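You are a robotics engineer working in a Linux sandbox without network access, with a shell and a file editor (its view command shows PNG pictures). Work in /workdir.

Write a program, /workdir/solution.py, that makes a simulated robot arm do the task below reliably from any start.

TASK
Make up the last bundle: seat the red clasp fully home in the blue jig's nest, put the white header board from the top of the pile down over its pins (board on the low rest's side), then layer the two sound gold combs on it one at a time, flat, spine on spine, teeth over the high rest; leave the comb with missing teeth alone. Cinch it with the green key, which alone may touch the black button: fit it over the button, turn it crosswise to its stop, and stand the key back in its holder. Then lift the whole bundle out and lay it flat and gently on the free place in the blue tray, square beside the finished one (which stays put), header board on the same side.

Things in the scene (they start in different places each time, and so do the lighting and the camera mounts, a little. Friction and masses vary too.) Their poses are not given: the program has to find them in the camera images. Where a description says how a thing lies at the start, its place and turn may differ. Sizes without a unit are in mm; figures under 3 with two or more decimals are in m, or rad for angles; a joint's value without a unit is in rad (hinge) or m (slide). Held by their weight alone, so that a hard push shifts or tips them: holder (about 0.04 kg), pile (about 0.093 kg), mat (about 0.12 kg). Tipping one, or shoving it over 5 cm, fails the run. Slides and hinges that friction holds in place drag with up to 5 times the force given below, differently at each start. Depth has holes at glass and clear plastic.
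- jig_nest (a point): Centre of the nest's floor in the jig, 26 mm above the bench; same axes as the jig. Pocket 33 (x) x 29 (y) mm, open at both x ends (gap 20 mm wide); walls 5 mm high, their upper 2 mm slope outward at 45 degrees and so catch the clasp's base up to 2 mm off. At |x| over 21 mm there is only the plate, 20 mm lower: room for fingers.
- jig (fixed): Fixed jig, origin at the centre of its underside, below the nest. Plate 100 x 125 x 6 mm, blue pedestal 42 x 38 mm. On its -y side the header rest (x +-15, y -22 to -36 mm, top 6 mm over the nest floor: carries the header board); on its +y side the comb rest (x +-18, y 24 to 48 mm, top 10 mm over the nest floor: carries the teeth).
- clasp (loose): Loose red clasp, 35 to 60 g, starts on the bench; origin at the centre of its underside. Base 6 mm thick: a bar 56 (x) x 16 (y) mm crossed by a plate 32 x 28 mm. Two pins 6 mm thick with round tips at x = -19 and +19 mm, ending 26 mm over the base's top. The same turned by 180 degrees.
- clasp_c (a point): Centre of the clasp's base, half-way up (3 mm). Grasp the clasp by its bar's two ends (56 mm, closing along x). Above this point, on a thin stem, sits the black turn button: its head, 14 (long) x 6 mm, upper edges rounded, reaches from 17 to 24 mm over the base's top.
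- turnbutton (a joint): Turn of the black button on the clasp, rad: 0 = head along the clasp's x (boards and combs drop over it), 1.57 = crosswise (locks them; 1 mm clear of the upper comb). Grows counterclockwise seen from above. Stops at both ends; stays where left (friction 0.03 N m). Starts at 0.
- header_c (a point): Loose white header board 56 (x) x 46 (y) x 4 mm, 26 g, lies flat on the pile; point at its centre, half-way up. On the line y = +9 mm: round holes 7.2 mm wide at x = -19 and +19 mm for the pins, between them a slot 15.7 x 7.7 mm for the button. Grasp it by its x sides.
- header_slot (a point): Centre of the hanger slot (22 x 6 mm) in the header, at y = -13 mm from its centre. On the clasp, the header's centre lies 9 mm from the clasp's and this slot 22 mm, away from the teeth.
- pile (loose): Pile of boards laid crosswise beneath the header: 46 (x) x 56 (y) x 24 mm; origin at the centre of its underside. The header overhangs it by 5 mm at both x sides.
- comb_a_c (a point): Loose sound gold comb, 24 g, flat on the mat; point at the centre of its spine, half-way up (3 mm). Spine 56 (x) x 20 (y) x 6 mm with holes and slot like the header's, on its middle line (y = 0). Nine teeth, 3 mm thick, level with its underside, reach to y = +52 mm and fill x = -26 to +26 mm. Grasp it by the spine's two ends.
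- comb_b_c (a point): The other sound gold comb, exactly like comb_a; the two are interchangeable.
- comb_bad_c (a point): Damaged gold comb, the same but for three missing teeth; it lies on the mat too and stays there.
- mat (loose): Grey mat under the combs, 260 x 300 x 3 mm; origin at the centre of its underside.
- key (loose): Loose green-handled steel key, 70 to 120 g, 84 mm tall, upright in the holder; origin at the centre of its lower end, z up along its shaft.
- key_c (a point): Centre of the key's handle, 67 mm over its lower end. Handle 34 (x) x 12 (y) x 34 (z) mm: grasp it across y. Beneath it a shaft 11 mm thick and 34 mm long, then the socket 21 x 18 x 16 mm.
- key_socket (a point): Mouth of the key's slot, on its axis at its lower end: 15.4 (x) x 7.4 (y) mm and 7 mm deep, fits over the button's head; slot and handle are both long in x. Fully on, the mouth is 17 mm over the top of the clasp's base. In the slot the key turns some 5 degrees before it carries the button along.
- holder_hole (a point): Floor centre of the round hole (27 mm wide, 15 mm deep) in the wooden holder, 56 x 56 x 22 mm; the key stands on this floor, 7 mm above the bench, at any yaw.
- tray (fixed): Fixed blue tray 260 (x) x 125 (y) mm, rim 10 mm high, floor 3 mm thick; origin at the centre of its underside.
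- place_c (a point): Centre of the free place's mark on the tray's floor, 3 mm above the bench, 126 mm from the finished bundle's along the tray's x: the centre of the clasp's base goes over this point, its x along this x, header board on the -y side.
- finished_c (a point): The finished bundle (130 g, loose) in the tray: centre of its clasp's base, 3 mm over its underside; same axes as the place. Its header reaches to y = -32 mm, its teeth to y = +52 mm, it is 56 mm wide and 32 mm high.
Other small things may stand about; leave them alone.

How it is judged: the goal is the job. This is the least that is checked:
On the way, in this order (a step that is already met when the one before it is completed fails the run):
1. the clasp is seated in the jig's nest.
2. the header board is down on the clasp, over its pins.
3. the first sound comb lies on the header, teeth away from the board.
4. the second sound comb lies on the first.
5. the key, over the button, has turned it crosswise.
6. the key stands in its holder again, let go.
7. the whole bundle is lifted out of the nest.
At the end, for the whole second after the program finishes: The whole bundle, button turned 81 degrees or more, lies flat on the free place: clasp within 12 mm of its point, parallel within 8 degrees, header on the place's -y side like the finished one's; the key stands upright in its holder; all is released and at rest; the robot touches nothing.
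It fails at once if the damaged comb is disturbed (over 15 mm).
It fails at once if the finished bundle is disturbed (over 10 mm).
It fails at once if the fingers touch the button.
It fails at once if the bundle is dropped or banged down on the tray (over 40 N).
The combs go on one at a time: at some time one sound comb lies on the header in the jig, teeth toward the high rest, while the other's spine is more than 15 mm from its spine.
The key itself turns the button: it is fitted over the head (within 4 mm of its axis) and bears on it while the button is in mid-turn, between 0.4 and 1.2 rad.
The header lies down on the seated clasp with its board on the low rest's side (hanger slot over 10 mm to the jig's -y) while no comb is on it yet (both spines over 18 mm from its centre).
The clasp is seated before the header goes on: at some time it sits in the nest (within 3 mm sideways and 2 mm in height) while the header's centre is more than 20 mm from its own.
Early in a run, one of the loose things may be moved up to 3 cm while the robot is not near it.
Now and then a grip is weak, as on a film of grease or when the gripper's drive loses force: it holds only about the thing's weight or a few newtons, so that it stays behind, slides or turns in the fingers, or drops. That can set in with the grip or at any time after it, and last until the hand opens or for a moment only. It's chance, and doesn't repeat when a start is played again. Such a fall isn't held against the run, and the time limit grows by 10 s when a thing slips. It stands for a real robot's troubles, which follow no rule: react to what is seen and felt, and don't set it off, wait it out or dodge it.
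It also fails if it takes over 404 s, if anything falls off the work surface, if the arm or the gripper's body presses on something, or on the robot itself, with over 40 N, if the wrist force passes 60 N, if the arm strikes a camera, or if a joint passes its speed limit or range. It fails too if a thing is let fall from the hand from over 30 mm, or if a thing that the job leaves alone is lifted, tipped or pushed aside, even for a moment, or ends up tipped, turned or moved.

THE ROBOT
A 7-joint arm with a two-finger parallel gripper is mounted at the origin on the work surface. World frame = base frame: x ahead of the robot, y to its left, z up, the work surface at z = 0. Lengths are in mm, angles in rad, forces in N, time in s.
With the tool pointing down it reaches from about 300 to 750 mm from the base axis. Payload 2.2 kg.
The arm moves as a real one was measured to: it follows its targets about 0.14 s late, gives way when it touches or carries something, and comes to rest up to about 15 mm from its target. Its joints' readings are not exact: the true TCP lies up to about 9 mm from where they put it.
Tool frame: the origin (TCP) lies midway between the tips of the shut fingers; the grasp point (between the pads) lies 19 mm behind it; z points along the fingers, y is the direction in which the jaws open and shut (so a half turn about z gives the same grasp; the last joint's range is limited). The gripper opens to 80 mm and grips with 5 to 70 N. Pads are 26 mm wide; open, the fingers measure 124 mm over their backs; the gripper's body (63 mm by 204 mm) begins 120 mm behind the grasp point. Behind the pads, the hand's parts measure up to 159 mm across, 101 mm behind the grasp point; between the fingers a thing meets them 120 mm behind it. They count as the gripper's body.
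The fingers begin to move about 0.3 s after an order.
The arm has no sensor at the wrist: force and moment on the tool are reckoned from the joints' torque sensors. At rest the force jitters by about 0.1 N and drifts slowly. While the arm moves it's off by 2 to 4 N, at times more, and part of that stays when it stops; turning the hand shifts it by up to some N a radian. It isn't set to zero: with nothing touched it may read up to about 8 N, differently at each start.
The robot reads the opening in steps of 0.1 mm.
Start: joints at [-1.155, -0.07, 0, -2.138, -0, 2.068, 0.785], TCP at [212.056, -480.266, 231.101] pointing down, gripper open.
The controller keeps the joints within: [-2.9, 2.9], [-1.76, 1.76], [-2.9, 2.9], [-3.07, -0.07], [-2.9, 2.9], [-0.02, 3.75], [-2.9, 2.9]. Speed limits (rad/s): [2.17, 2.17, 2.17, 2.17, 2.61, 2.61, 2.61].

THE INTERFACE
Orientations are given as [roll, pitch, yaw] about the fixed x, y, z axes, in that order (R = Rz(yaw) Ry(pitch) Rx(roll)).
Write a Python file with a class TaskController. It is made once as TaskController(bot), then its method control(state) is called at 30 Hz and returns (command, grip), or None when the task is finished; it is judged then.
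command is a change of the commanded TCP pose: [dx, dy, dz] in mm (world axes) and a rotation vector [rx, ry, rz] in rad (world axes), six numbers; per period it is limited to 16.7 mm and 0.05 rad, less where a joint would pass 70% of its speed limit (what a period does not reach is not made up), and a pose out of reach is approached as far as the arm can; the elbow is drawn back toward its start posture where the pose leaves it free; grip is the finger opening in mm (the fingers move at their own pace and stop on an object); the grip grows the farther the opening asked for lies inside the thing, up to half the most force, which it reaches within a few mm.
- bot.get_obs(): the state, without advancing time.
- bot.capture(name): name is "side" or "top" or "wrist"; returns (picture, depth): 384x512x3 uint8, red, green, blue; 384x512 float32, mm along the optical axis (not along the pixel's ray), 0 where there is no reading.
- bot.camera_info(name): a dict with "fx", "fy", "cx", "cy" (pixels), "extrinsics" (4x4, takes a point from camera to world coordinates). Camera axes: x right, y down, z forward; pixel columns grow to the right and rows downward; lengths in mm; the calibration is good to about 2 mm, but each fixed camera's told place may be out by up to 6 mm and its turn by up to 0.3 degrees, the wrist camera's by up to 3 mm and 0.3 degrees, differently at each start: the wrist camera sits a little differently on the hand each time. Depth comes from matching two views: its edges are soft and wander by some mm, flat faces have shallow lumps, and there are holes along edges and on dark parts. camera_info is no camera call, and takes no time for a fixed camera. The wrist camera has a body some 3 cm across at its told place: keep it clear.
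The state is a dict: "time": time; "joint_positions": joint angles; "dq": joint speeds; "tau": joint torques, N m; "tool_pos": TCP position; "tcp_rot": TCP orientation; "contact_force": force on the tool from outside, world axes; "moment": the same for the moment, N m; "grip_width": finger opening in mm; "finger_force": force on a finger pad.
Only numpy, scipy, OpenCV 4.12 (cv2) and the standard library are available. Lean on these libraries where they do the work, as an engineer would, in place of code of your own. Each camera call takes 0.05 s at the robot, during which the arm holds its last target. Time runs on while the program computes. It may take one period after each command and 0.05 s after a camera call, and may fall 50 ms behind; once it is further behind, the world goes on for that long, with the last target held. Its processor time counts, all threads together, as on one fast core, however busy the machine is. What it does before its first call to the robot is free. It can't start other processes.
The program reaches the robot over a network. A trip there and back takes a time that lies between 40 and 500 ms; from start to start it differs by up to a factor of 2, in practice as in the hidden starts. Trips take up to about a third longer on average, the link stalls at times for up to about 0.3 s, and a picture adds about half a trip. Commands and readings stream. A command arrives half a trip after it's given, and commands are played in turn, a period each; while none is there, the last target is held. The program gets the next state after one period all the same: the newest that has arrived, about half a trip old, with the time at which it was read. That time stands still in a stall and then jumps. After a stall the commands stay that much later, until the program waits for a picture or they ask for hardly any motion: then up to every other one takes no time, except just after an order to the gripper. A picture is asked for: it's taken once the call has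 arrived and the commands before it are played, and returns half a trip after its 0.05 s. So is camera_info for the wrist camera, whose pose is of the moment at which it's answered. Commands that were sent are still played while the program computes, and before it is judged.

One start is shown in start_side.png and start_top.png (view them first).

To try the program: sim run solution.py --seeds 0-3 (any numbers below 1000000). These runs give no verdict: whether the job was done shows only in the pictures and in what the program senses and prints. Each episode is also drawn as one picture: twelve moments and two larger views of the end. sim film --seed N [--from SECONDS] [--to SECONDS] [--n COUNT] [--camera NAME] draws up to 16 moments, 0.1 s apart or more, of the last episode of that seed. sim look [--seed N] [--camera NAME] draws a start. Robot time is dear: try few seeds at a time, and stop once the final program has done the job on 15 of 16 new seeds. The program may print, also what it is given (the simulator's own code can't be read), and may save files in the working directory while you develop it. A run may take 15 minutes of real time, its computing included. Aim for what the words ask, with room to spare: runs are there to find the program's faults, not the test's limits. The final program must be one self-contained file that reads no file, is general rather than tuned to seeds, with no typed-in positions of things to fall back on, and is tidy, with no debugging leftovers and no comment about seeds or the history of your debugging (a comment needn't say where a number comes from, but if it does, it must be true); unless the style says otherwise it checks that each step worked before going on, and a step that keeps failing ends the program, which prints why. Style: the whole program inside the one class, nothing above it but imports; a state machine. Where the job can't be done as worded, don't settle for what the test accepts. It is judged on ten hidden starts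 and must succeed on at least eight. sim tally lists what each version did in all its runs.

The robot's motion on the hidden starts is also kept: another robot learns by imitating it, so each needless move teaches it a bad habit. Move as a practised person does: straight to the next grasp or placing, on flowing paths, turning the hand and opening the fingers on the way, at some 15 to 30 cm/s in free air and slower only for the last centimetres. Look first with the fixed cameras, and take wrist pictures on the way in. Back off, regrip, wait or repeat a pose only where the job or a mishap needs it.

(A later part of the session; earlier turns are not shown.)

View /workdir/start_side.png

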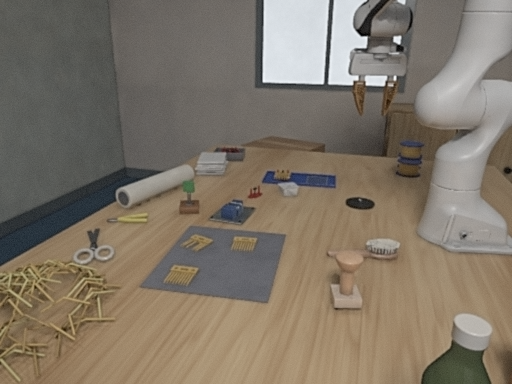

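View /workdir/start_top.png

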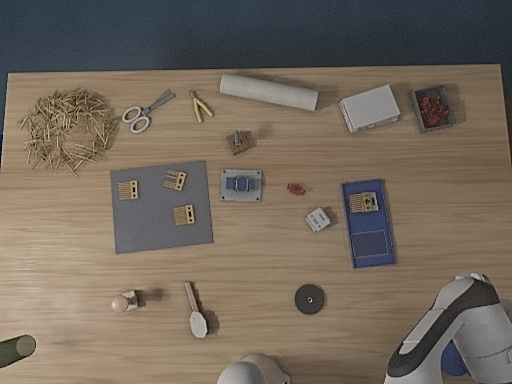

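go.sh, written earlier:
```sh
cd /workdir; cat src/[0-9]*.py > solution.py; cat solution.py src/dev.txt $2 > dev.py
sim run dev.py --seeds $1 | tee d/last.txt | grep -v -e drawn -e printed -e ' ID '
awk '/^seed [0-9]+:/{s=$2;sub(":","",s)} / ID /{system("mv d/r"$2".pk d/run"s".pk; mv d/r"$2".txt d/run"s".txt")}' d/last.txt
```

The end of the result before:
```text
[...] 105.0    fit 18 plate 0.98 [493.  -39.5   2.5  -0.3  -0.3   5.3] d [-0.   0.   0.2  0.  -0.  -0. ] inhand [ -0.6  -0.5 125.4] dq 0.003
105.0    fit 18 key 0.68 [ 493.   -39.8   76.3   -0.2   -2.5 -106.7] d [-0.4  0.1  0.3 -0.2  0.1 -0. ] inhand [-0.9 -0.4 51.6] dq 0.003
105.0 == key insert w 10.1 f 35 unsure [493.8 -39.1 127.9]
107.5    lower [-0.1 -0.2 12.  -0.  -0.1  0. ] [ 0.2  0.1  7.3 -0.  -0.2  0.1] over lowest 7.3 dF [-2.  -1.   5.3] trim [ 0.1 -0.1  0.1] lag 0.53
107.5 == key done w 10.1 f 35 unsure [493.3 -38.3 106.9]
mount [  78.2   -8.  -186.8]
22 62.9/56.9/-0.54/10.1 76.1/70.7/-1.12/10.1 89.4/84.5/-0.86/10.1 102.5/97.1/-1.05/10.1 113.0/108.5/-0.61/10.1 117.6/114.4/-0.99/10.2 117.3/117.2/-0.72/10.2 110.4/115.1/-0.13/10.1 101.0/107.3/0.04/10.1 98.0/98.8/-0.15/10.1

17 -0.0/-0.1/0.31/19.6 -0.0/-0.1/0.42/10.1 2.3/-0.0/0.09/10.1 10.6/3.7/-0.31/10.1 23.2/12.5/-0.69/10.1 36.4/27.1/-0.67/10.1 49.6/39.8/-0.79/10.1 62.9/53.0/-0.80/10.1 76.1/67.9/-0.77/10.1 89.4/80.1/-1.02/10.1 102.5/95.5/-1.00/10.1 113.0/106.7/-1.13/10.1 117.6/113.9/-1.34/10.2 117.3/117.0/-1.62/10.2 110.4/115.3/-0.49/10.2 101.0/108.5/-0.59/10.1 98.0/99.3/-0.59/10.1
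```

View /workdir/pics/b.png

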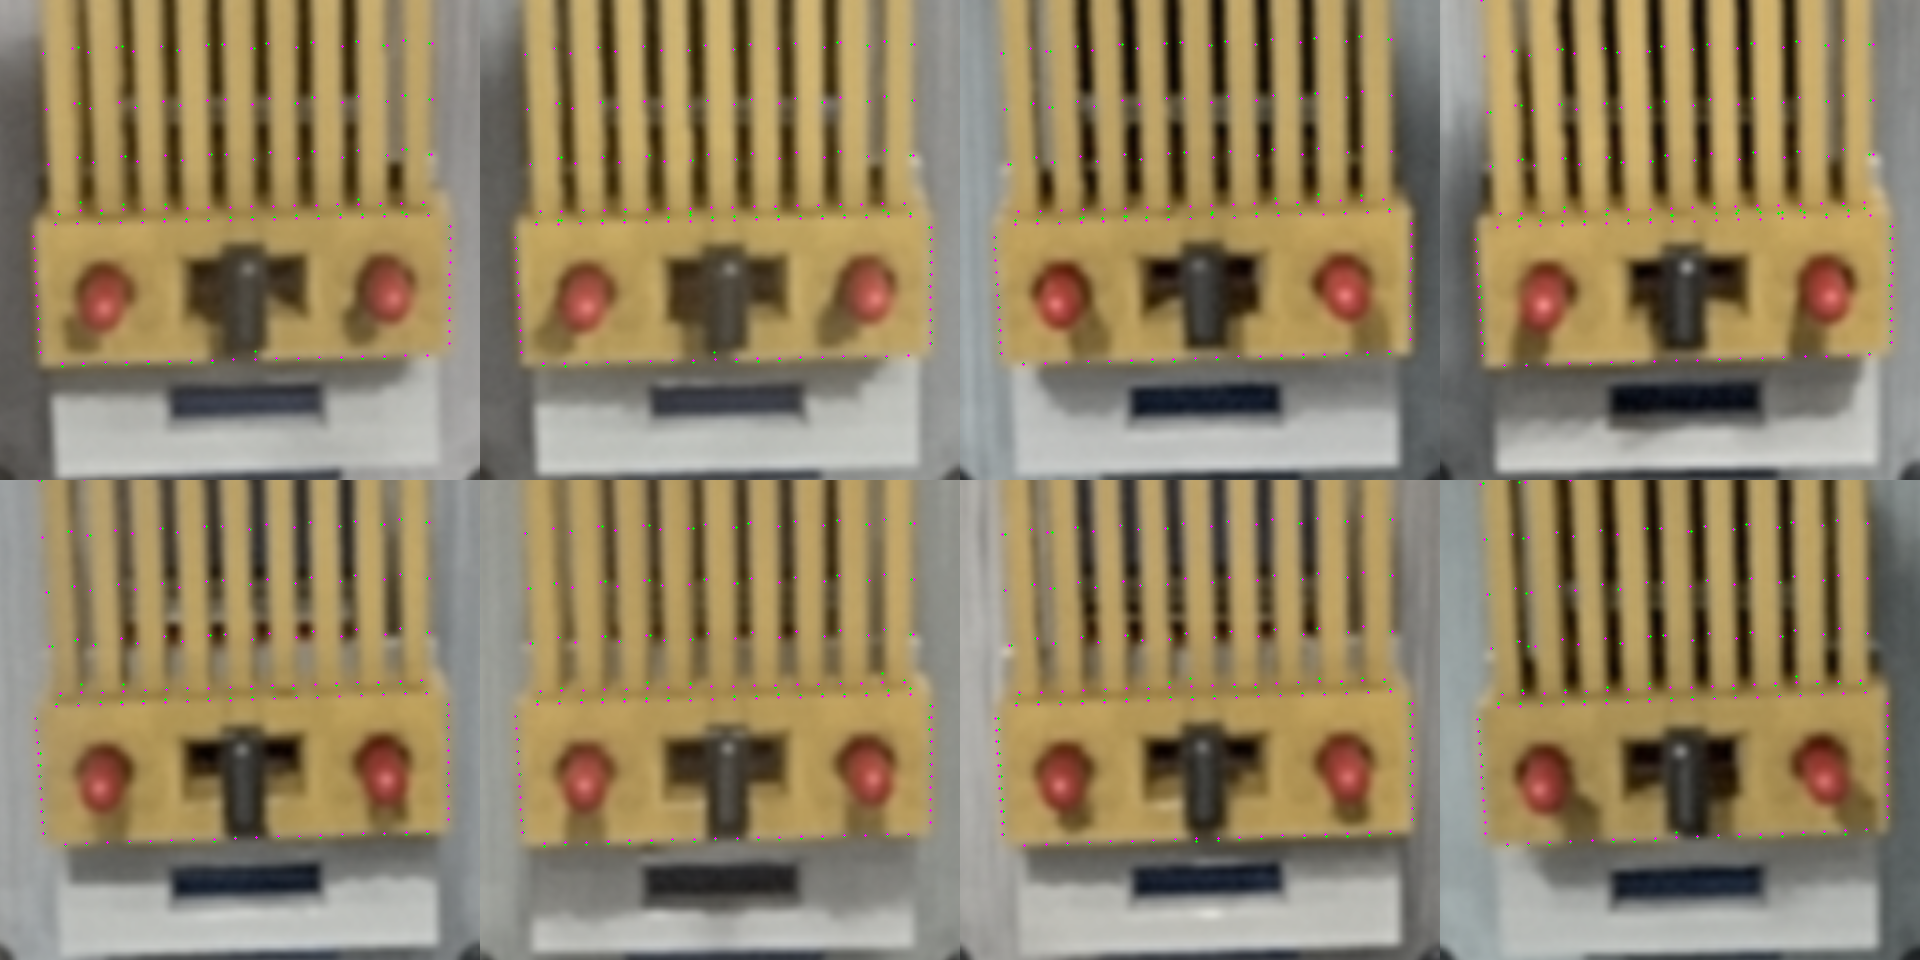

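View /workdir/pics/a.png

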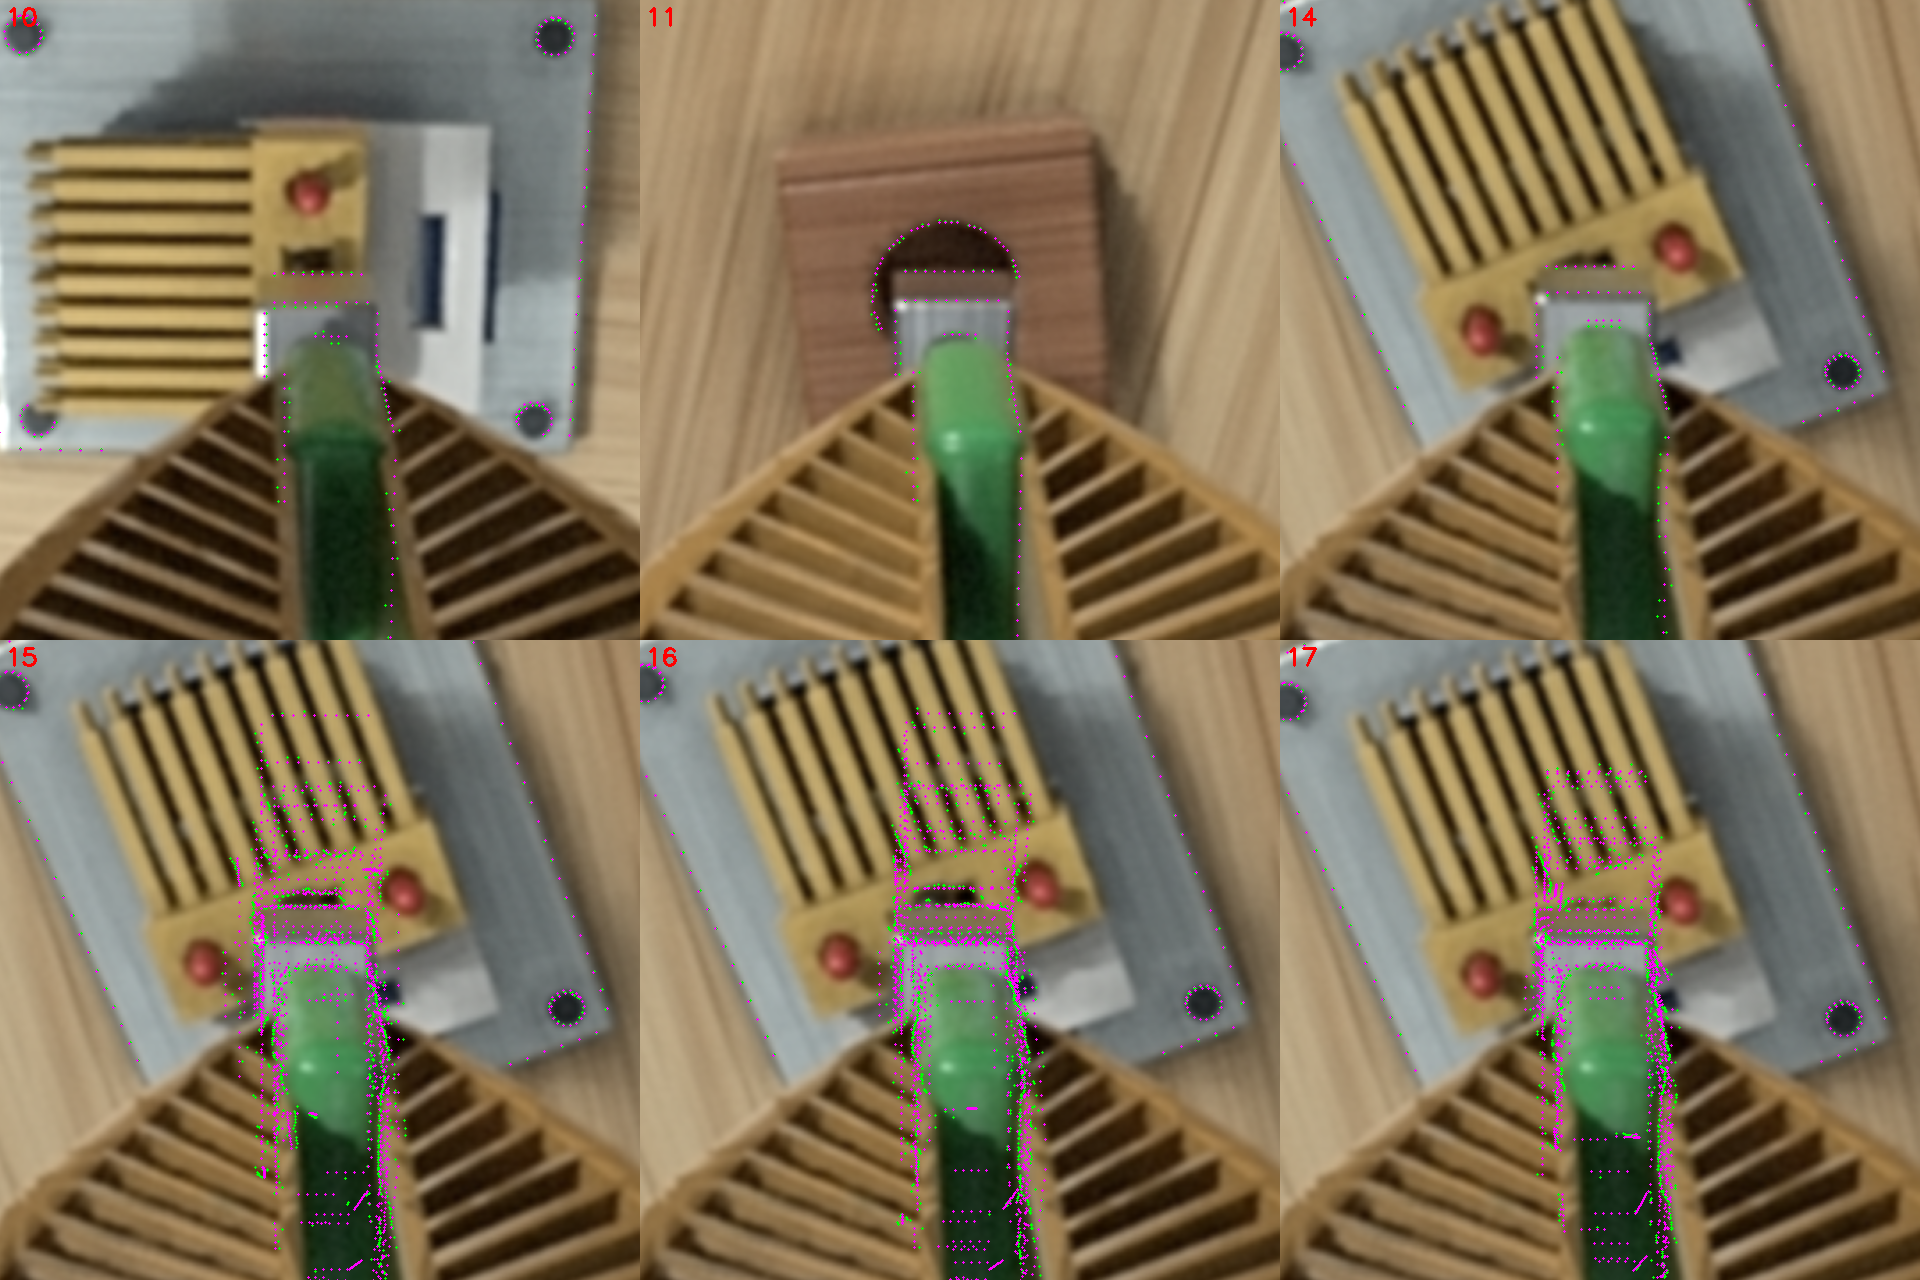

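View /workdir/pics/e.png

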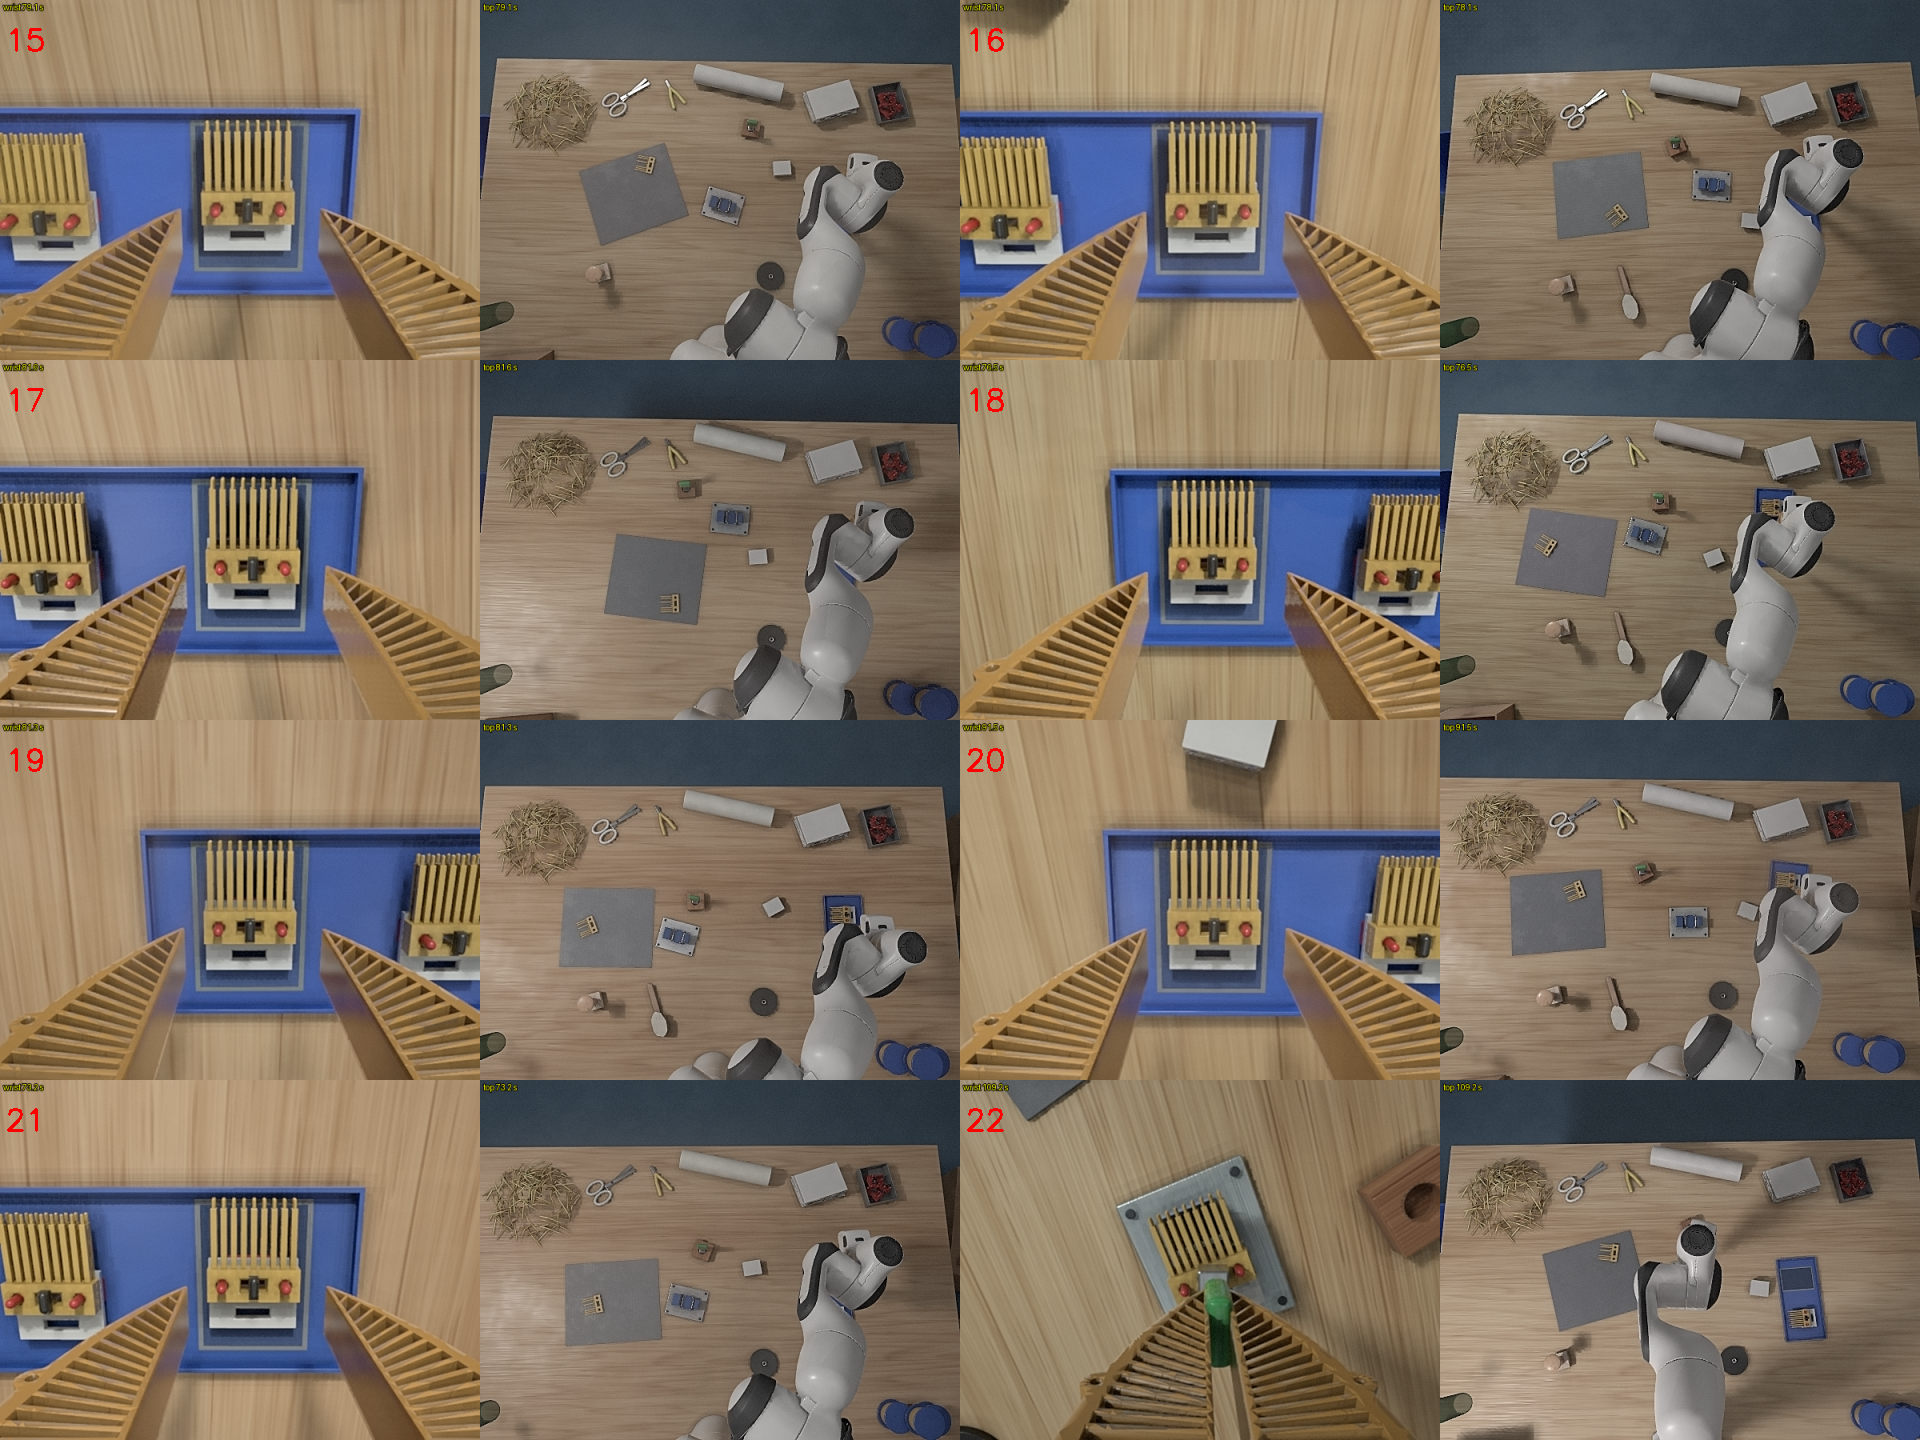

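```bash
cd /workdir; python3 - <<'E'
from ed import *
method('button_turn','''
    def button_turn(self, view, bundle):
        """The button's angle: that at which two long edges, a head's width apart, bound a colourless strip."""
        patch = np.mgrid[-6:6.1:0.5, -5:5.1:0.25, 27:28].transpose(3, 1, 2, 0)[0]

        def likeness(angle):
            pixels = self.project(view, self.apply(bundle @ self.pose([0, 0, 0], angle), patch))[0]
            rgb = np.sqrt(abs(self.sample(view.rgb, pixels, cv2.INTER_CUBIC)))
            slope = np.diff(rgb[..., 0], axis=1).mean(0)
            edges = max((slope[width:] - slope[:-width]).max() for width in range(22, 29))
            gold = np.clip(rgb[..., 0] - rgb[..., 2], 0, None).mean(0)
            return edges - 0.3 * np.convolve(gold, np.full(20, 0.05), "valid").min()

        return max(np.radians(np.arange(-8, 99)), key=likeness)
''')
E
cat > bt2.py <<'E'
from vt2 import *
import glob
for n in sorted(int(f[5:-3]) for f in glob.glob('d/run*.pk')):
    D=load(n);seen={}
    for f in D['F']:
        if f[1]=='bundle' and f[4]>seen.get(f[0],[.6]*5)[4]:seen[f[0]]=f
    s=[round(np.degrees(C.button_turn(C.make_view(*D['V'][f[0]]),f[3]))) for f in seen.values()]
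    m=[f for f in D['F'] if f[1]=='mark'];e=''
    if m and D['F'][-1][6]=='release':
        f=list(seen.values())[-1];v=C.make_view(*D['V'][f[0]]);M,a=C.fit(v,'mark',m[-1][3]);F=max((C.fit(v,'bundle',M@C.pose([x,-10,0])) for x in(-126,126)),key=lambda x:x[1])
        e=(ps(np.linalg.inv(M)@f[3])[[0,1,2,5]],ps(np.linalg.inv(M)@F[0])[[0,1,2,5]],round(F[1],2))
    print(n,s,*e)
E
python3 bt2.py
```

```text
0 [88, 89, 86] [ 0.59 -1.6  -0.47  0.02] [120.35 -10.37   0.53  -0.89] 0.9
1 [82]
2 [84, 90, 88] [-5.51 -1.   -0.8   0.06] [121.08 -10.24  -0.49  -1.14] 0.85
3 [90, 88, 92] [  9.49 -11.15  44.96   1.22] [125.97 -14.28  -0.32   0.21] 0.79
4 [89, 89, 90, 91] [ 0.27 -3.09 -1.17 -0.14] [121.81 -10.98  -0.92  -0.5 ] 0.67
5 [88, 89, 89] [ 0.52 -6.54 -0.2  -0.06] [-125.54  -14.75   -0.57    0.18] 0.79
6 [2, 91, 90, 91] [-0.08 -2.28 -0.83  0.42] [120.86 -10.81  -0.57  -1.04] 0.83
7 [88, 86] [  0.88 -10.1    0.79  -0.1 ] [125.78 -15.75   0.16  -3.15] 0.53
8 []
9 [88, 88, 92, 89] [-0.9  -2.77 -1.    0.99] [-122.35  -10.63   -1.3    -0.03] 0.65
10 [88, 88, 91]
11 [88, 91, 91] [ 0.39 -2.59 -0.39  0.1 ] [-121.47  -10.53   -0.55   -0.14] 0.75
12 []
13 [88, 89, 89] [  0.28 -10.1    0.42   0.12] [126.1  -15.04  -0.35  -2.78] 0.68
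14 [80, 91] [ 9.98 -6.2  45.84  0.85] [129.34 -14.73  -0.31   0.8 ] 0.86
15 [91, 94, 88] [-0.93 -9.99 -0.58  0.58] [-121.83  -12.94   -1.49    0.24] 0.4
16 [91, 89, 89] [ 0.51 -9.68  0.81  0.1 ] [-119.71  -12.89   -0.33    2.18] 0.33
17 [86, 91, 90] [ 0.39 -2.61 -0.44  0.01] [-125.92  -11.3    -1.26    0.08] 0.72
18 [90, 90, 91] [-0.81 -2.15 -0.05  0.23] [120.5  -10.3    0.12  -0.44] 0.83
19 [90, 92, 90] [-0.26 -1.9  -0.72 -0.15] [125.61 -10.67  -0.8    0.23] 0.92
20 [88, 89, 90] [ 0.54 -1.78 -0.47  0.3 ] [120.97 -10.88  -0.36  -0.74] 0.93
21 [89, 93, 90] [-0.52 -1.77 -0.23 -0.13] [-121.37  -10.61   -0.65   -0.3 ] 0.79
22 [70]
```

```bash
cd /workdir && cat src/00_head.py src/10_states.py
```

```bash
cd /workdir && cat src/20_motion.py; cat src/dev.txt; cat go.sh
```

```bash
cd /workdir && cat src/30_vision.py
```

```bash
cd /workdir && cat bt.py bt2.py vt2.py show.py ends.py; ls d; sim tally | tail -40
```

```text
from collections import deque
from types import SimpleNamespace

import cv2
import numpy as np
from scipy.linalg import block_diag, null_space
from scipy.optimize import brentq, least_squares
from scipy.spatial.distance import cdist
from scipy.spatial.transform import Rotation


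class TaskController:
    """Makes up a comb bundle in the jig, cinches it with the key and lays it in the tray.

    A state machine takes each step of the job through
        approach -> grasp -> carry -> insert -> release      (the key: ... insert -> turn -> carry ...)
    and goes to recover when a thing leaves the fingers. A state is a generator that yields once
    a period and returns the next state's name. Lengths are in mm and angles in rad.
    """

    RATE = 30
    SPEED, TURN_SPEED, RAMP = 290.0, 1.36, 0.6      # top speeds in free air, and the time to gain them
    UP, YAW = np.eye(5)[2:4]                        # an aim is [x, y, z, yaw, pitch]
    SWEEP = np.array([1, 1, 0, 45, 45])             # sideways travel of fingers and parts per unit of aim
    MAX_SETBACKS = 6                                # in one step
    SQUEEZE = 5.7                                   # any deeper, and soft pads ride up over a thin part's edge

    # The arm: link offsets and quarter twists, and its springs and friction (SI units) as measured.
    LINKS = ((0, 333, 0), (0, 0, -1), (0, 316, 1), (82.5, 0, 1), (-82.5, 384, -1), (0, 0, 1), (88, 0, 1))
    FLANGE_LENGTH, TOOL_LENGTH = 100.0, 312.3
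    WRIST_RANGE, WRIST_LIMIT = 2.76, 2.88           # of the last joint: planned with, and never commanded past
    JOINT_STEP = np.repeat([2.17, 2.61], [4, 3]) * 0.68 / RATE
    JOINT_SPRING = np.array([29.9, 35.8, 46.4, 36.3, 34.5, 21.8, 10.3])
    HAND_SPRING = np.repeat([387.0, 14.6], 3)
    FRICTION = np.array([1.1, 1.52, 0.64, 1.25, 0.84, 0.33, 0.38])
    FRICTION_BIAS = np.array([-0.35, -0.29, 0.06, -0.48, 0.03, -0.14, 0.03])
    JOINT_DAMPING, HAND_DAMPING = np.array([4.8, 7.2, 5.7, 6.8, 2.2, 1.2, 1.0]), np.repeat([28.0, 1.8], 3)
    JOINT_INERTIA, HAND_MASS = np.array([0.4, 1.0, 0.26, 0.2, 0.02, 0.02, 0.04]), 3.3
    SAG_FORCE = 1.92
    REVERSAL = np.array([3, 3, 3, 4, 6, 5, 10]) * 1e-4      # travel over which a joint's friction is taken up
    ELBOW_PULL = 0.025 * np.array([0, 1, 1, 1, 1, 1, 0])
    TRIM_SLACK = np.array([0.12, 0.12, 0.2, 0.003, 0.003, 0.002])
    TRIM_LIMIT = np.repeat([12.0, 0.05], 3)
    ALL_AXES, NO_AXES = np.ones(6), np.zeros(6)

    # The things.
    BENCH_COLOUR = np.array([137.0, 117.0, 98.0])
    TEETH = range(-24, 25, 6)
    PLACE_PITCH = 126                               # from the free place to the finished bundle
    # Play in the slot and give in the pads put the button's stop at some 110 degrees of the hand's turn.
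    KEY_TURN, KEY_EASED = np.radians([118, 98])
    RELIEF = {"key": 45}                            # how far a thing's own faces may stand before its edges

    def __init__(self, bot):
        cv2.setNumThreads(1)
        self.bot = bot
        self.models = self.build_models()
        self.steps = self.build_steps()
        self.step_index = 0
        self.known = {}                             # latest pose of each thing
        self.skyline = np.zeros((0, 3))
        self.held = None                            # pose of the gripped thing in the tool frame
        self.jig_sighting = None                    # poses of hand and jig in the jig's latest picture
        self.grip_feel, self.grip_time = "closing", 0.0
        self.picked_from = None                     # where the held thing lay
        self.button = 0.0                           # the button's turn as last seen
        self.touched_bench = False

        self.now, self.fresh = bot.get_obs(), True
        self.q_start = np.array(self.now["joint_positions"])
        self.q_model, self.q_command, self.sliding = self.q_start, self.q_start, np.zeros(7)
        self.aim, self.grip = np.r_[self.now["tool_pos"], self.now["tcp_rot"][2], 0], 80.0
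        self.goals = deque([self.hand_pose(self.aim)] * 40, maxlen=40)
        self.trim, self.trim_axes = np.zeros(6), self.NO_AXES
        self.smoothed, self.velocity = np.tile(np.r_[self.aim, self.trim], (2, 1)), np.zeros(7)
        self.trips, self.lag = [], 0.45             # lag: from giving a command to reading its effect
        self.wrist_info = bot.camera_info("wrist")
        self.mount = np.linalg.inv(self.read_hand(self.now)) @ self.wrist_info["extrinsics"]
        self.enter("survey")

    @staticmethod
    def build_steps():
        """The job. Heights are those of the part's underside in the target's frame.

        grip_at: the TCP in the part's frame; grip_yaw: the hand's yaw less the part's; top: the part's height;
        period: the turn after which it fits again; hover: where the target is looked at;
        entry: where it first meets the target; seat: where it ends.
        """
        def step(name, part, target, hover, entry, seat, **special):
            usual = dict(grip_at=(0, 0, 0.8), grip_yaw=np.pi / 2, width=56, opening=70, top=6, period=2 * np.pi,
                         weight=0.25, aside=0, play=0.7)
            return SimpleNamespace(name=name, part=part, target=target, hover=hover, entry=entry, seat=seat,
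                                   setbacks=0, **usual | special)

        key = dict(grip_at=(0, 0, 52), grip_yaw=0, width=12, opening=36, top=84, period=np.pi, weight=0.95)
        return [step("clasp", "clasp", "jig", 52, 31, 26, period=np.pi, weight=0.45, opening=74, top=32, play=0.9),
                step("header", "header", "jig", 75, 58, 32, grip_at=(0, -3, 0.1), top=4),
                step("first comb", "comb", "jig", 75, 58, 36),
                step("second comb", "comb", "jig", 75, 58, 42),
                step("key", "key", "jig", 73, 56, 49, **key),
                step("key", "key", "holder", 45, 22, 7, play=1.2, **key),
                step("bundle", "bundle", "mark", 48, 5, 0, grip_at=(0, 0, 1.5), top=32, weight=1.2, aside=-6, play=3)]

    def control(self, state):
        self.fresh, self.now = state["time"] > self.now["time"], state
        if self.held is not None:
            self.watch_grip()
        while self.state != "done":
            try:
                next(self.activity)
                return self.servo(), self.grip
            except StopIteration as finished:
                self.enter(finished.value)
        return None

    def watch_grip(self):
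        """Follow the feel of the grip, and break off the current state when the part is being lost."""
        force, squeeze = self.now["finger_force"], self.now["grip_width"] - self.grip
        if self.grip_is_firm():
            if self.grip_feel == "closing":
                self.grip_feel = "firm"
        elif self.grip_feel == "firm" or (self.grip_feel == "closing" and self.now["time"] > self.grip_time + 1.8):
            self.grip_feel = "unsure"
            just_lifted = self.state == "carry" and np.linalg.norm(self.now["tool_pos"][:2] - self.picked_from[:2, 3]) < 15
            if just_lifted and self.step.target != "holder":
                self.enter(self.setback("the grip is weak", "renew_grip"))
        if force > 0.5:
            self.known[self.step.name] = self.read_hand(self.now) @ self.held
        elif squeeze < 2:
            self.held = None
            self.enter(self.setback("it left the fingers", "recover"))

    def grip_is_firm(self):
        """A sound grip presses hard, or else has squeezed the soft pads to nearly the opening asked for."""
        return self.now["finger_force"] > (20 if self.now["grip_width"] > self.grip + 1 else 9)

    def enter(self, state):
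        self.state = state
        self.activity = None if state == "done" else getattr(self, "state_" + state)()

    @property
    def step(self):
        return self.steps[self.step_index]

    def next_step(self, state):
        self.step_index += 1
        return state

    def give_up(self, reason):
        print(f"Stopping at the {self.step.name}: {reason}.")
        return "done"

    def setback(self, reason, state):
        """Go on with the given state, unless this step has failed too often."""
        self.step.setbacks += 1
        if self.step.setbacks > self.MAX_SETBACKS:
            return self.give_up(f"too many failed tries, in the last one {reason}")
        print(f"{self.step.name}: {reason}; trying again.")
        return state

    # ------------------------------------------------------------------ states

    def state_survey(self):
        """Find everything with the top camera."""
        view = self.top_view(*self.bot.capture("top"), self.bot.camera_info("top"))
        found = {kind: [T for T, score in self.search(view, kind) if score > 0.4]
                 for kind in ("clasp", "header", "comb", "key", "jig", "tray")}
        if found["tray"]:
            finished = self.apply(found["tray"][0], [[-self.PLACE_PITCH, 0, 0], [self.PLACE_PITCH, 0, 0]])
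            found["comb"] = [T for T in found["comb"] if cdist([T[:3, 3]], finished).min() > 50]
        missing = [kind for kind, poses in found.items() if len(poses) < (3 if kind == "comb" else 1)]
        if missing:
            yield
            return self.setback("the top camera does not show: " + ", ".join(missing), "survey")
        self.known = {kind: found[kind][0] for kind in ("clasp", "header", "key", "jig")}
        self.known["mark"] = found["tray"][0]
        self.known["holder"] = self.pose(self.known["key"][:3, 3] * [1, 1, 0])
        combs = sorted(found["comb"][:3], key=lambda T: self.teeth_shares(view, T).sum())
        self.known.update(zip(("damaged comb", "first comb", "second comb"), combs))
        self.skyline = self.standing_points(view)
        return "approach"

    def standing_points(self, view):
        """Points of the top picture that stand clear of the bench, without the arm and the key."""
        points = self.point_cloud(view)
        arm = cv2.dilate(np.uint8(points[..., 2] > 180), np.ones((15, 15))) > 0
        points = points[::2, ::2][~arm[::2, ::2]]
        radius = np.hypot(points[:, 0], points[:, 1])
        beside_key = np.linalg.norm(points[:, :2] - self.known["key"][:2, 3], axis=1) > 45
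        return points[(points[:, 2] > 18) & (radius > 220) & (radius < 850) & beside_key]

    def grasp_aim(self, part, spare=0.0):
        """The aim that grasps the part, from the side that needs the least turning there and on to its target."""
        step, target = self.step, self.known[self.step.target]
        point = self.apply(part, step.grip_at)

        def turning(yaw):
            onward = self.placing_yaws(target, yaw - self.yaw_of(part))
            return abs(yaw - self.aim[3]) + (0 if spare else min((abs(y - yaw) for y in onward), default=100))

        yaws = self.reachable_yaws(point, self.yaw_of(part) + step.grip_yaw, np.pi, spare)
        return np.r_[point, min(yaws, key=turning), 0]

    def placing_yaws(self, target, grip_yaw, spare=0.0):
        """The hand yaws that put the part square on its target; for the key, with room left to turn it."""
        point, yaw = target[:3, 3], self.yaw_of(target) + grip_yaw
        if self.step.part != "key":
            return self.reachable_yaws(point, yaw, self.step.period, spare)
        return [y for y in self.reachable_yaws(point, yaw + self.button, np.pi)
                if self.wrist_angle([*point, y - self.button + self.KEY_TURN]) > -self.WRIST_RANGE]

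    def locate(self, view, expected, reach):
        """Pose of the step's part within reach of where it is expected, at whatever height, and how well it fits."""
        step = self.step
        best = self.fit(view, step.part, self.pose(expected[:3, 3], self.yaw_of(expected)), slack=14)
        if best[1] > 0.85:
            return best
        yaws = np.arange(0, step.period, 0.2)
        rough, _ = self.match(view, step.part, expected[:3, 3], reach, yaws)
        if step.setbacks:
            rough, _ = self.match(view, step.part, self.at_depth(view, step.part, rough, 70)[:3, 3], 12, yaws)
        for skew in (0, -0.07, 0.07, -0.14, 0.14):
            best = max(best, self.fit(view, step.part, rough @ self.pose([0, 0, 0], skew)), key=lambda fit: fit[1])
            if best[1] > 0.8:
                break
        if best[1] < 0.7 and step.setbacks:
            leaning = self.fit(view, step.part, best[0], tilt=(0.3, 0.3))
            best = leaning if leaning[1] > best[1] + 0.1 else best
        return best

    def is_seated(self, part):
        step = self.step
        offset = np.linalg.inv(self.known[step.target]) @ part
        square = step.target == "holder" or abs(self.wrap(self.yaw_of(offset), step.period)) < 0.1
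        return (np.hypot(*(offset[:2, 3] - [0, step.aside])) < (4 if step.target == "jig" else 6)
                and abs(offset[2, 3] - step.seat) < 2 and self.tilt_of(offset) < 0.13 and (square or step.part == "key"))

    def look_from_above(self, part):
        """Go over a part, fingers open and ready to grasp it, and take a wrist picture."""
        self.grip = self.step.opening
        above = self.grasp_aim(self.pose(part[:3, 3], self.yaw_of(part)))
        above[2] = max(part[2, 3] + self.step.top + 26, 55)
        if self.step.setbacks:
            above[2] = max(above[2] + 15, self.clear_heights(above[None])[0])
        yield from self.travel(above)
        return (yield from self.wrist_view(0.2))

    def state_approach(self):
        """Go over the part and locate it with the wrist camera."""
        step = self.step
        view = yield from self.look_from_above(self.known[step.name])
        part, agreement = self.locate(view, self.known[step.name], 40 if step.part == "comb" else 60)
        if agreement < 0.42 or not self.is_wanted(view, part):
            return self.setback("it is not where it was", "search")
        self.known[step.name] = part
        if step.setbacks and self.is_seated(part) and not self.on_button(part):
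            return self.finish_step()
        if step.part == "key" and not step.setbacks:
            self.known["holder"] = self.pose(part[:3, 3] - [0, 0, 7])
        if step.part == "bundle" and np.linalg.norm((part - self.known["jig"])[:2, 3]) < 6:
            self.button = self.button_turn(view, part)
            print("button", np.degrees(self.button))
            if self.button < np.radians(82):
                self.step_index -= 2
                return self.setback("the button is not crosswise", "approach")
        return "grasp"

    def is_wanted(self, view, part):
        """False for the damaged comb, for a comb that is already in the bundle and for the finished bundle."""
        step = self.step
        in_tray = self.apply(np.linalg.inv(self.known["mark"]), part[:3, 3])
        if np.hypot(abs(in_tray[0]) - self.PLACE_PITCH, in_tray[1]) < 30:
            return False
        if step.part != "comb":
            return True
        in_jig = self.apply(np.linalg.inv(self.known["jig"]), part[:3, 3])
        layered = np.hypot(*in_jig[:2]) < 5 and in_jig[2] < step.seat - 3
        return not layered and self.teeth_shares(view, part).min() > 0.4

    def on_button(self, part):
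        return (self.step.part, self.step.target) == ("key", "jig") and self.is_seated(part)

    def finish_step(self):
        if self.step.part == "bundle":
            return "done"
        self.known["bundle"] = self.known["jig"] @ self.pose([0, 0, self.steps[0].seat])
        return self.next_step("approach")

    def state_grasp(self):
        """Bring the fingers down beside the part and close them."""
        step, part = self.step, self.known[self.step.name]
        goal = self.grasp_aim(part, 0.11)
        if self.touched_bench:
            yield from self.close_in(goal, part[2, 3] + step.top + 5)
            self.trim_axes = self.NO_AXES
        else:
            # The first grasp feels for the bench, which shows how high the camera really sits on the hand.
            yield from self.close_in(goal + 3 * self.UP, part[2, 3] + step.top + 5)
            error = (yield from self.lower_until_stopped(part[2, 3] - 6, 25, 16)) - part[2, 3]
            self.mount[2, 3] -= error
            part[2, 3] += error
            goal[2] += error
            self.touched_bench = True
        yield from self.close_fingers(goal)
        self.picked_from = part
        # Closing centres the part between the pads and squares it to them.
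        hand = self.read_hand(self.now)
        skew = self.wrap(self.yaw_of(hand) - step.grip_yaw - self.yaw_of(part), np.pi)
        self.held = np.linalg.inv(hand) @ self.shifted(part, [0, 0, 0, 0, 0, skew])
        self.held[1, 3] = 0
        if self.on_button(part):
            return "turn"
        grip_yaw = self.yaw_of(hand) - self.yaw_of(hand @ self.held)
        if step.part != "key" and not self.placing_yaws(self.known[step.target], grip_yaw, 0.09):
            return "swivel"
        return "carry"

    def state_swivel(self):
        """The last joint cannot place the part from this grip: turn the part so that the opposite grip is in range."""
        opposite = self.wrap(self.wrist_angle(self.aim) + np.pi)
        turn = np.sign(opposite) * (abs(opposite) - self.WRIST_RANGE + 0.12) * self.YAW
        yield from self.follow(self.blend([(4 * self.UP, 0, 0.4), (turn, 0.2, 1.0), (-4 * self.UP, 1.0, 0.4)]))
        yield from self.let_go(self.aim[2])
        return self.setback("it had to be turned first", "approach")

    def close_fingers(self, aim):
        """Grip, easing to the given aim meanwhile."""
        self.grip, self.grip_feel, self.grip_time = self.step.width - self.SQUEEZE, "closing", self.now["time"]
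        yield from self.glide(aim, 0.3)
        yield from self.pause(0.4)

    def regrip(self):
        """Renew a weak grip on a thing that is supported."""
        held, self.held, self.grip = self.held, None, self.step.width + 8
        yield from self.pause(0.5)
        yield from self.close_fingers(self.aim)
        self.held = held

    def let_go(self, height):
        """Open the fingers, easing the aim to the given height meanwhile."""
        rest = self.aim + (height - self.aim[2]) * self.UP
        self.known[self.step.name], self.held = self.hand_pose(rest) @ self.held, None
        self.grip = self.step.opening
        yield from self.glide(rest, 0.3)
        yield from self.pause(0.17)

    def placing_aim(self):
        """The aim that seats the held part, level, on its target."""
        step, target = self.step, self.known[self.step.target]
        pitch = np.arctan2(self.held[0, 2], -self.held[2, 2])
        pitch *= abs(pitch) > 0.05
        grip_yaw = -self.yaw_of(self.hand_pose([0, 0, 0, 0, pitch]) @ self.held)
        if step.target == "holder":
            yaw = self.aim[3]
        else:
            yaw = min(self.placing_yaws(target, grip_yaw, 0.2), key=lambda y: abs(y - self.aim[3]))
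        seat = self.apply(target, [0, step.aside, step.entry])
        seat[2] -= step.entry - step.seat
        return np.r_[seat - (self.hand_pose([0, 0, 0, yaw, pitch]) @ self.held)[:3, 3], yaw, pitch]

    def state_carry(self):
        """Carry the part over its target, and measure both in one wrist picture."""
        step = self.step
        yield from self.travel(self.placing_aim() + (step.hover - step.seat) * self.UP)
        view = yield from self.wrist_view(0.3)
        target, target_agreement = self.measure_target(view)
        part, part_agreement = self.measure_held(view)
        if target_agreement < 0.4:
            return self.setback(f"the {step.target} is not in sight", "carry")
        if part_agreement < 0.3:
            return self.setback("it hangs askew in the fingers", "lay_down")
        if self.jig_sighting is None:
            # The jig shows how far the top camera's frame is from the arm's own.
            offset = (target - self.known["jig"])[:2] @ [0, 5, 0, 1]
            self.skyline[:, :2] += offset
            for T in self.known.values():
                T[:2, 3] += offset
        self.known[step.target], self.held = target, np.linalg.inv(view.hand) @ part
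        if step.part == "key":
            self.held[1, 3] *= 0.4                  # glints on the socket mislead, and the pads centre it anyway
        if step.target == "jig":
            self.calibrate_mount(view.hand)
        return "insert"

    def put_back(self):
        """Lay the part down where it was taken."""
        goal = self.grasp_aim(self.picked_from, 0.11)
        yield from self.travel(goal + np.clip(self.aim[2] - goal[2], 0, 40) * self.UP)
        yield from self.let_go((yield from self.lower_until_stopped(goal[2], 50, 20)))

    def state_renew_grip(self):
        """The grip weakened as the part was lifted: set it down and grasp it again."""
        yield from self.brake()
        if self.grip_is_firm() and self.step.part in ("key", "bundle"):     # tall enough to bear a short slide
            return "carry"
        yield from self.put_back()
        self.known[self.step.name] = self.picked_from
        return "grasp"

    def state_lay_down(self):
        """The part has turned too far in the fingers: set it down and look at it afresh."""
        yield from self.put_back()
        return "approach"

    def measure_target(self, view):
        """The target's pose and how well it fits. Once the jig's rests are covered, its plate is measured alone."""
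        step = self.step
        kind = "plate" if step.target == "jig" and step.part in ("comb", "key") else step.target
        expected = self.levelled(view, self.known[step.target])
        first_sight = self.jig_sighting is None or kind == "mark"
        # The top camera cannot safely tell the jig's two rests apart.
        turns = (0, np.pi) if self.jig_sighting is None else (0,)
        fits = [self.fit(view, kind, expected @ self.pose([0, 0, 0], turn), tilt=(0.001, 0.001), slack=50 if first_sight else 14)
                for turn in turns]
        if max(agreement for _, agreement in fits) < 0.65:
            fits += [self.fit(view, kind, expected @ self.pose([0, 0, 0], turn + skew), tilt=(0.001, 0.001), slack=60)
                     for turn in turns for skew in (-0.12, -0.06, 0, 0.06, 0.12)]
        return max(fits, key=lambda fit: fit[1])

    def measure_held(self, view):
        """The held part's pose and how well it fits. In a weak grip it may have pitched or slid, so that is searched."""
        kind = self.step.part
        options = dict(tilt=(0.003, 0.02), turn=0.004) if kind == "key" else dict(tilt=(0.015, 0.005), turn=0.01)

        def merit(fit):
            close, read = (len(self.face_depths(view, kind, fit[0], within)[0]) for within in (2, 120))
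            return fit[1] * close / max(read, 15)

        best = self.fit(view, kind, view.hand @ self.held, slack=7, **options)
        if merit(best) < (0.7 if self.grip_feel == "unsure" else 0.35):
            starts = [view.hand @ self.shifted(np.eye(4), [0, 0, slide, 0, pitch, 0]) @ self.held
                      for pitch in np.radians([0, -7, 7, -14, 14, -22, 22, -31, 31])
                      for slide in ((0, 18) if kind == "key" else (0,))]
            moved = max((self.fit(view, kind, start, slack=20, **options) for start in starts), key=merit)
            best = moved if merit(moved) > merit(best) + 0.15 else best
        return best[0], merit(best)

    def calibrate_mount(self, hand):
        """Correct the camera's sideways place on the hand, and with it what was just measured.

        The held clasp lies midway between the fingers, and the jig stays put when the hand turns.
        """
        jig = self.known["jig"]
        shift = np.array([0, -self.held[1, 3], 0])
        if self.step.part != "clasp":
            earlier_hand, earlier_jig = self.jig_sighting
            turned = (hand - earlier_hand)[:2, :2]
            shift[:2] = np.linalg.solve(turned, (earlier_jig - jig)[:2, 3]) if np.linalg.norm(turned) > 1 else 0
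        self.mount[:3, 3] += shift
        self.held[:3, 3] += shift
        jig[:3, 3] += hand[:3, :3] @ shift
        self.jig_sighting = hand, jig.copy()

    def state_insert(self):
        """Line the part up just above its target and lower it until it stops."""
        step, goal = self.step, self.placing_aim()
        wanted = self.hand_pose(goal) @ self.held

        def lined_up():
            error = self.difference(self.read_hand(self.now) @ self.held, wanted)
            return np.hypot(*error[:2]) + 12 * abs(error[5]) < step.play

        gate = goal + (step.entry - step.seat + 3) * self.UP
        yield from self.close_in(gate, gate[2])
        yield from self.wait_until(lined_up, 3)
        height = yield from self.lower_until_stopped(goal[2] - 3.5, 26, 15)
        short = height - goal[2] - max(0, -self.held[2, 3])
        if not -2.5 < short < 2:
            self.grip_feel = "unsure"
        if short > 2:
            return self.setback(f"it stopped {short:.0f} mm short of its seat", "carry")
        return "turn" if (step.part, step.target) == ("key", "jig") else "release"

    def state_turn(self):
        """Turn the key about its own axis until the button is on its stop, then ease off."""
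        start = self.aim + (self.now["tool_pos"][2] - 0.5 - self.aim[2]) * self.UP
        if self.grip_feel == "unsure":
            yield from self.glide(start, 0.2)
            yield from self.regrip()
        key = self.hand_pose(start) @ self.held
        turned = self.wrap(self.yaw_of(key) - self.yaw_of(self.known["jig"]) - 1, np.pi) + 1
        swing, back = (self.KEY_TURN - turned) * self.YAW, (self.KEY_EASED - self.KEY_TURN) * self.YAW
        span = self.duration(swing) + 0.2
        path = self.blend([(start - self.aim, 0, 0.4), (swing, 0, span), (back, span, 0.7)])
        for aim in path:
            aim[:2] = self.apply(self.pose(key[:3, 3], aim[3] - start[3]), start[:3] - key[:3, 3])[:2]
        yield from self.follow(path)
        if self.grip_feel == "unsure":
            return self.setback("the grip gave way in the turn", "turn")
        return self.next_step("carry")

    def state_release(self):
        """Let go. The seat was felt through a firm grip; otherwise, and at the very end, look at the result."""
        step = self.step
        yield from self.let_go(self.now["tool_pos"][2] - 0.5)
        if self.grip_feel == "firm" and step.part != "bundle":
            return self.finish_step()
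        view = yield from self.look_from_above(self.known[step.name])
        part, agreement = self.locate(view, self.known[step.name], 15)
        if agreement > 0.4 and self.is_seated(part):
            return self.finish_step()
        return self.setback("it does not lie as it should", "approach")

    def state_recover(self):
        """Brake, and work out where the lost part has most likely come to lie."""
        step = self.step
        self.grip = step.opening
        yield from self.brake()
        point, yaw = self.known[step.name][:3, 3] * [1, 1, 0], self.yaw_of(self.known[step.name])
        for support in (self.picked_from[:3, 3], self.apply(self.known[step.target], [0, 0, step.seat])):
            if np.linalg.norm((point - support)[:2]) < 25:
                point = support
        self.known[step.name] = self.pose(point, yaw)
        return "approach"

    def state_search(self):
        """Look for the part from higher up."""
        step = self.step
        near = self.known[step.name][:3, 3] * [1, 1, 0]
        self.grip = 80.0
        yield from self.travel(np.r_[near[:2], 150 + 20 * step.setbacks, self.aim[3], 0])
        view = yield from self.wrist_view(0.2)
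        spots = near + np.array([(x, y, 0) for x in (-100, 0, 100) for y in (-100, 0, 100)])
        found = [self.locate(view, self.pose(spot), 55) for spot in spots]
        found = [(agreement, part) for part, agreement in found if agreement > 0.45 and self.is_wanted(view, part)]
        if not found:
            return self.give_up("it is nowhere to be seen lying right side up")
        self.known[step.name] = max(found, key=lambda f: f[0])[1]
        return "approach"

    def button_turn(self, view, bundle):
        """The button's angle: that at which two long edges, a head's width apart, bound a colourless strip."""
        patch = np.mgrid[-6:6.1:0.5, -5:5.1:0.25, 27:28].transpose(3, 1, 2, 0)[0]

        def likeness(angle):
            pixels = self.project(view, self.apply(bundle @ self.pose([0, 0, 0], angle), patch))[0]
            rgb = np.sqrt(abs(self.sample(view.rgb, pixels, cv2.INTER_CUBIC)))
            slope = np.diff(rgb[..., 0], axis=1).mean(0)
            edges = max((slope[width:] - slope[:-width]).max() for width in range(22, 29))
            gold = np.clip(rgb[..., 0] - rgb[..., 2], 0, None).mean(0)
            return edges - 0.3 * np.convolve(gold, np.full(20, 0.05), "valid").min()

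        return max(np.radians(np.arange(-8, 99)), key=likeness)
```

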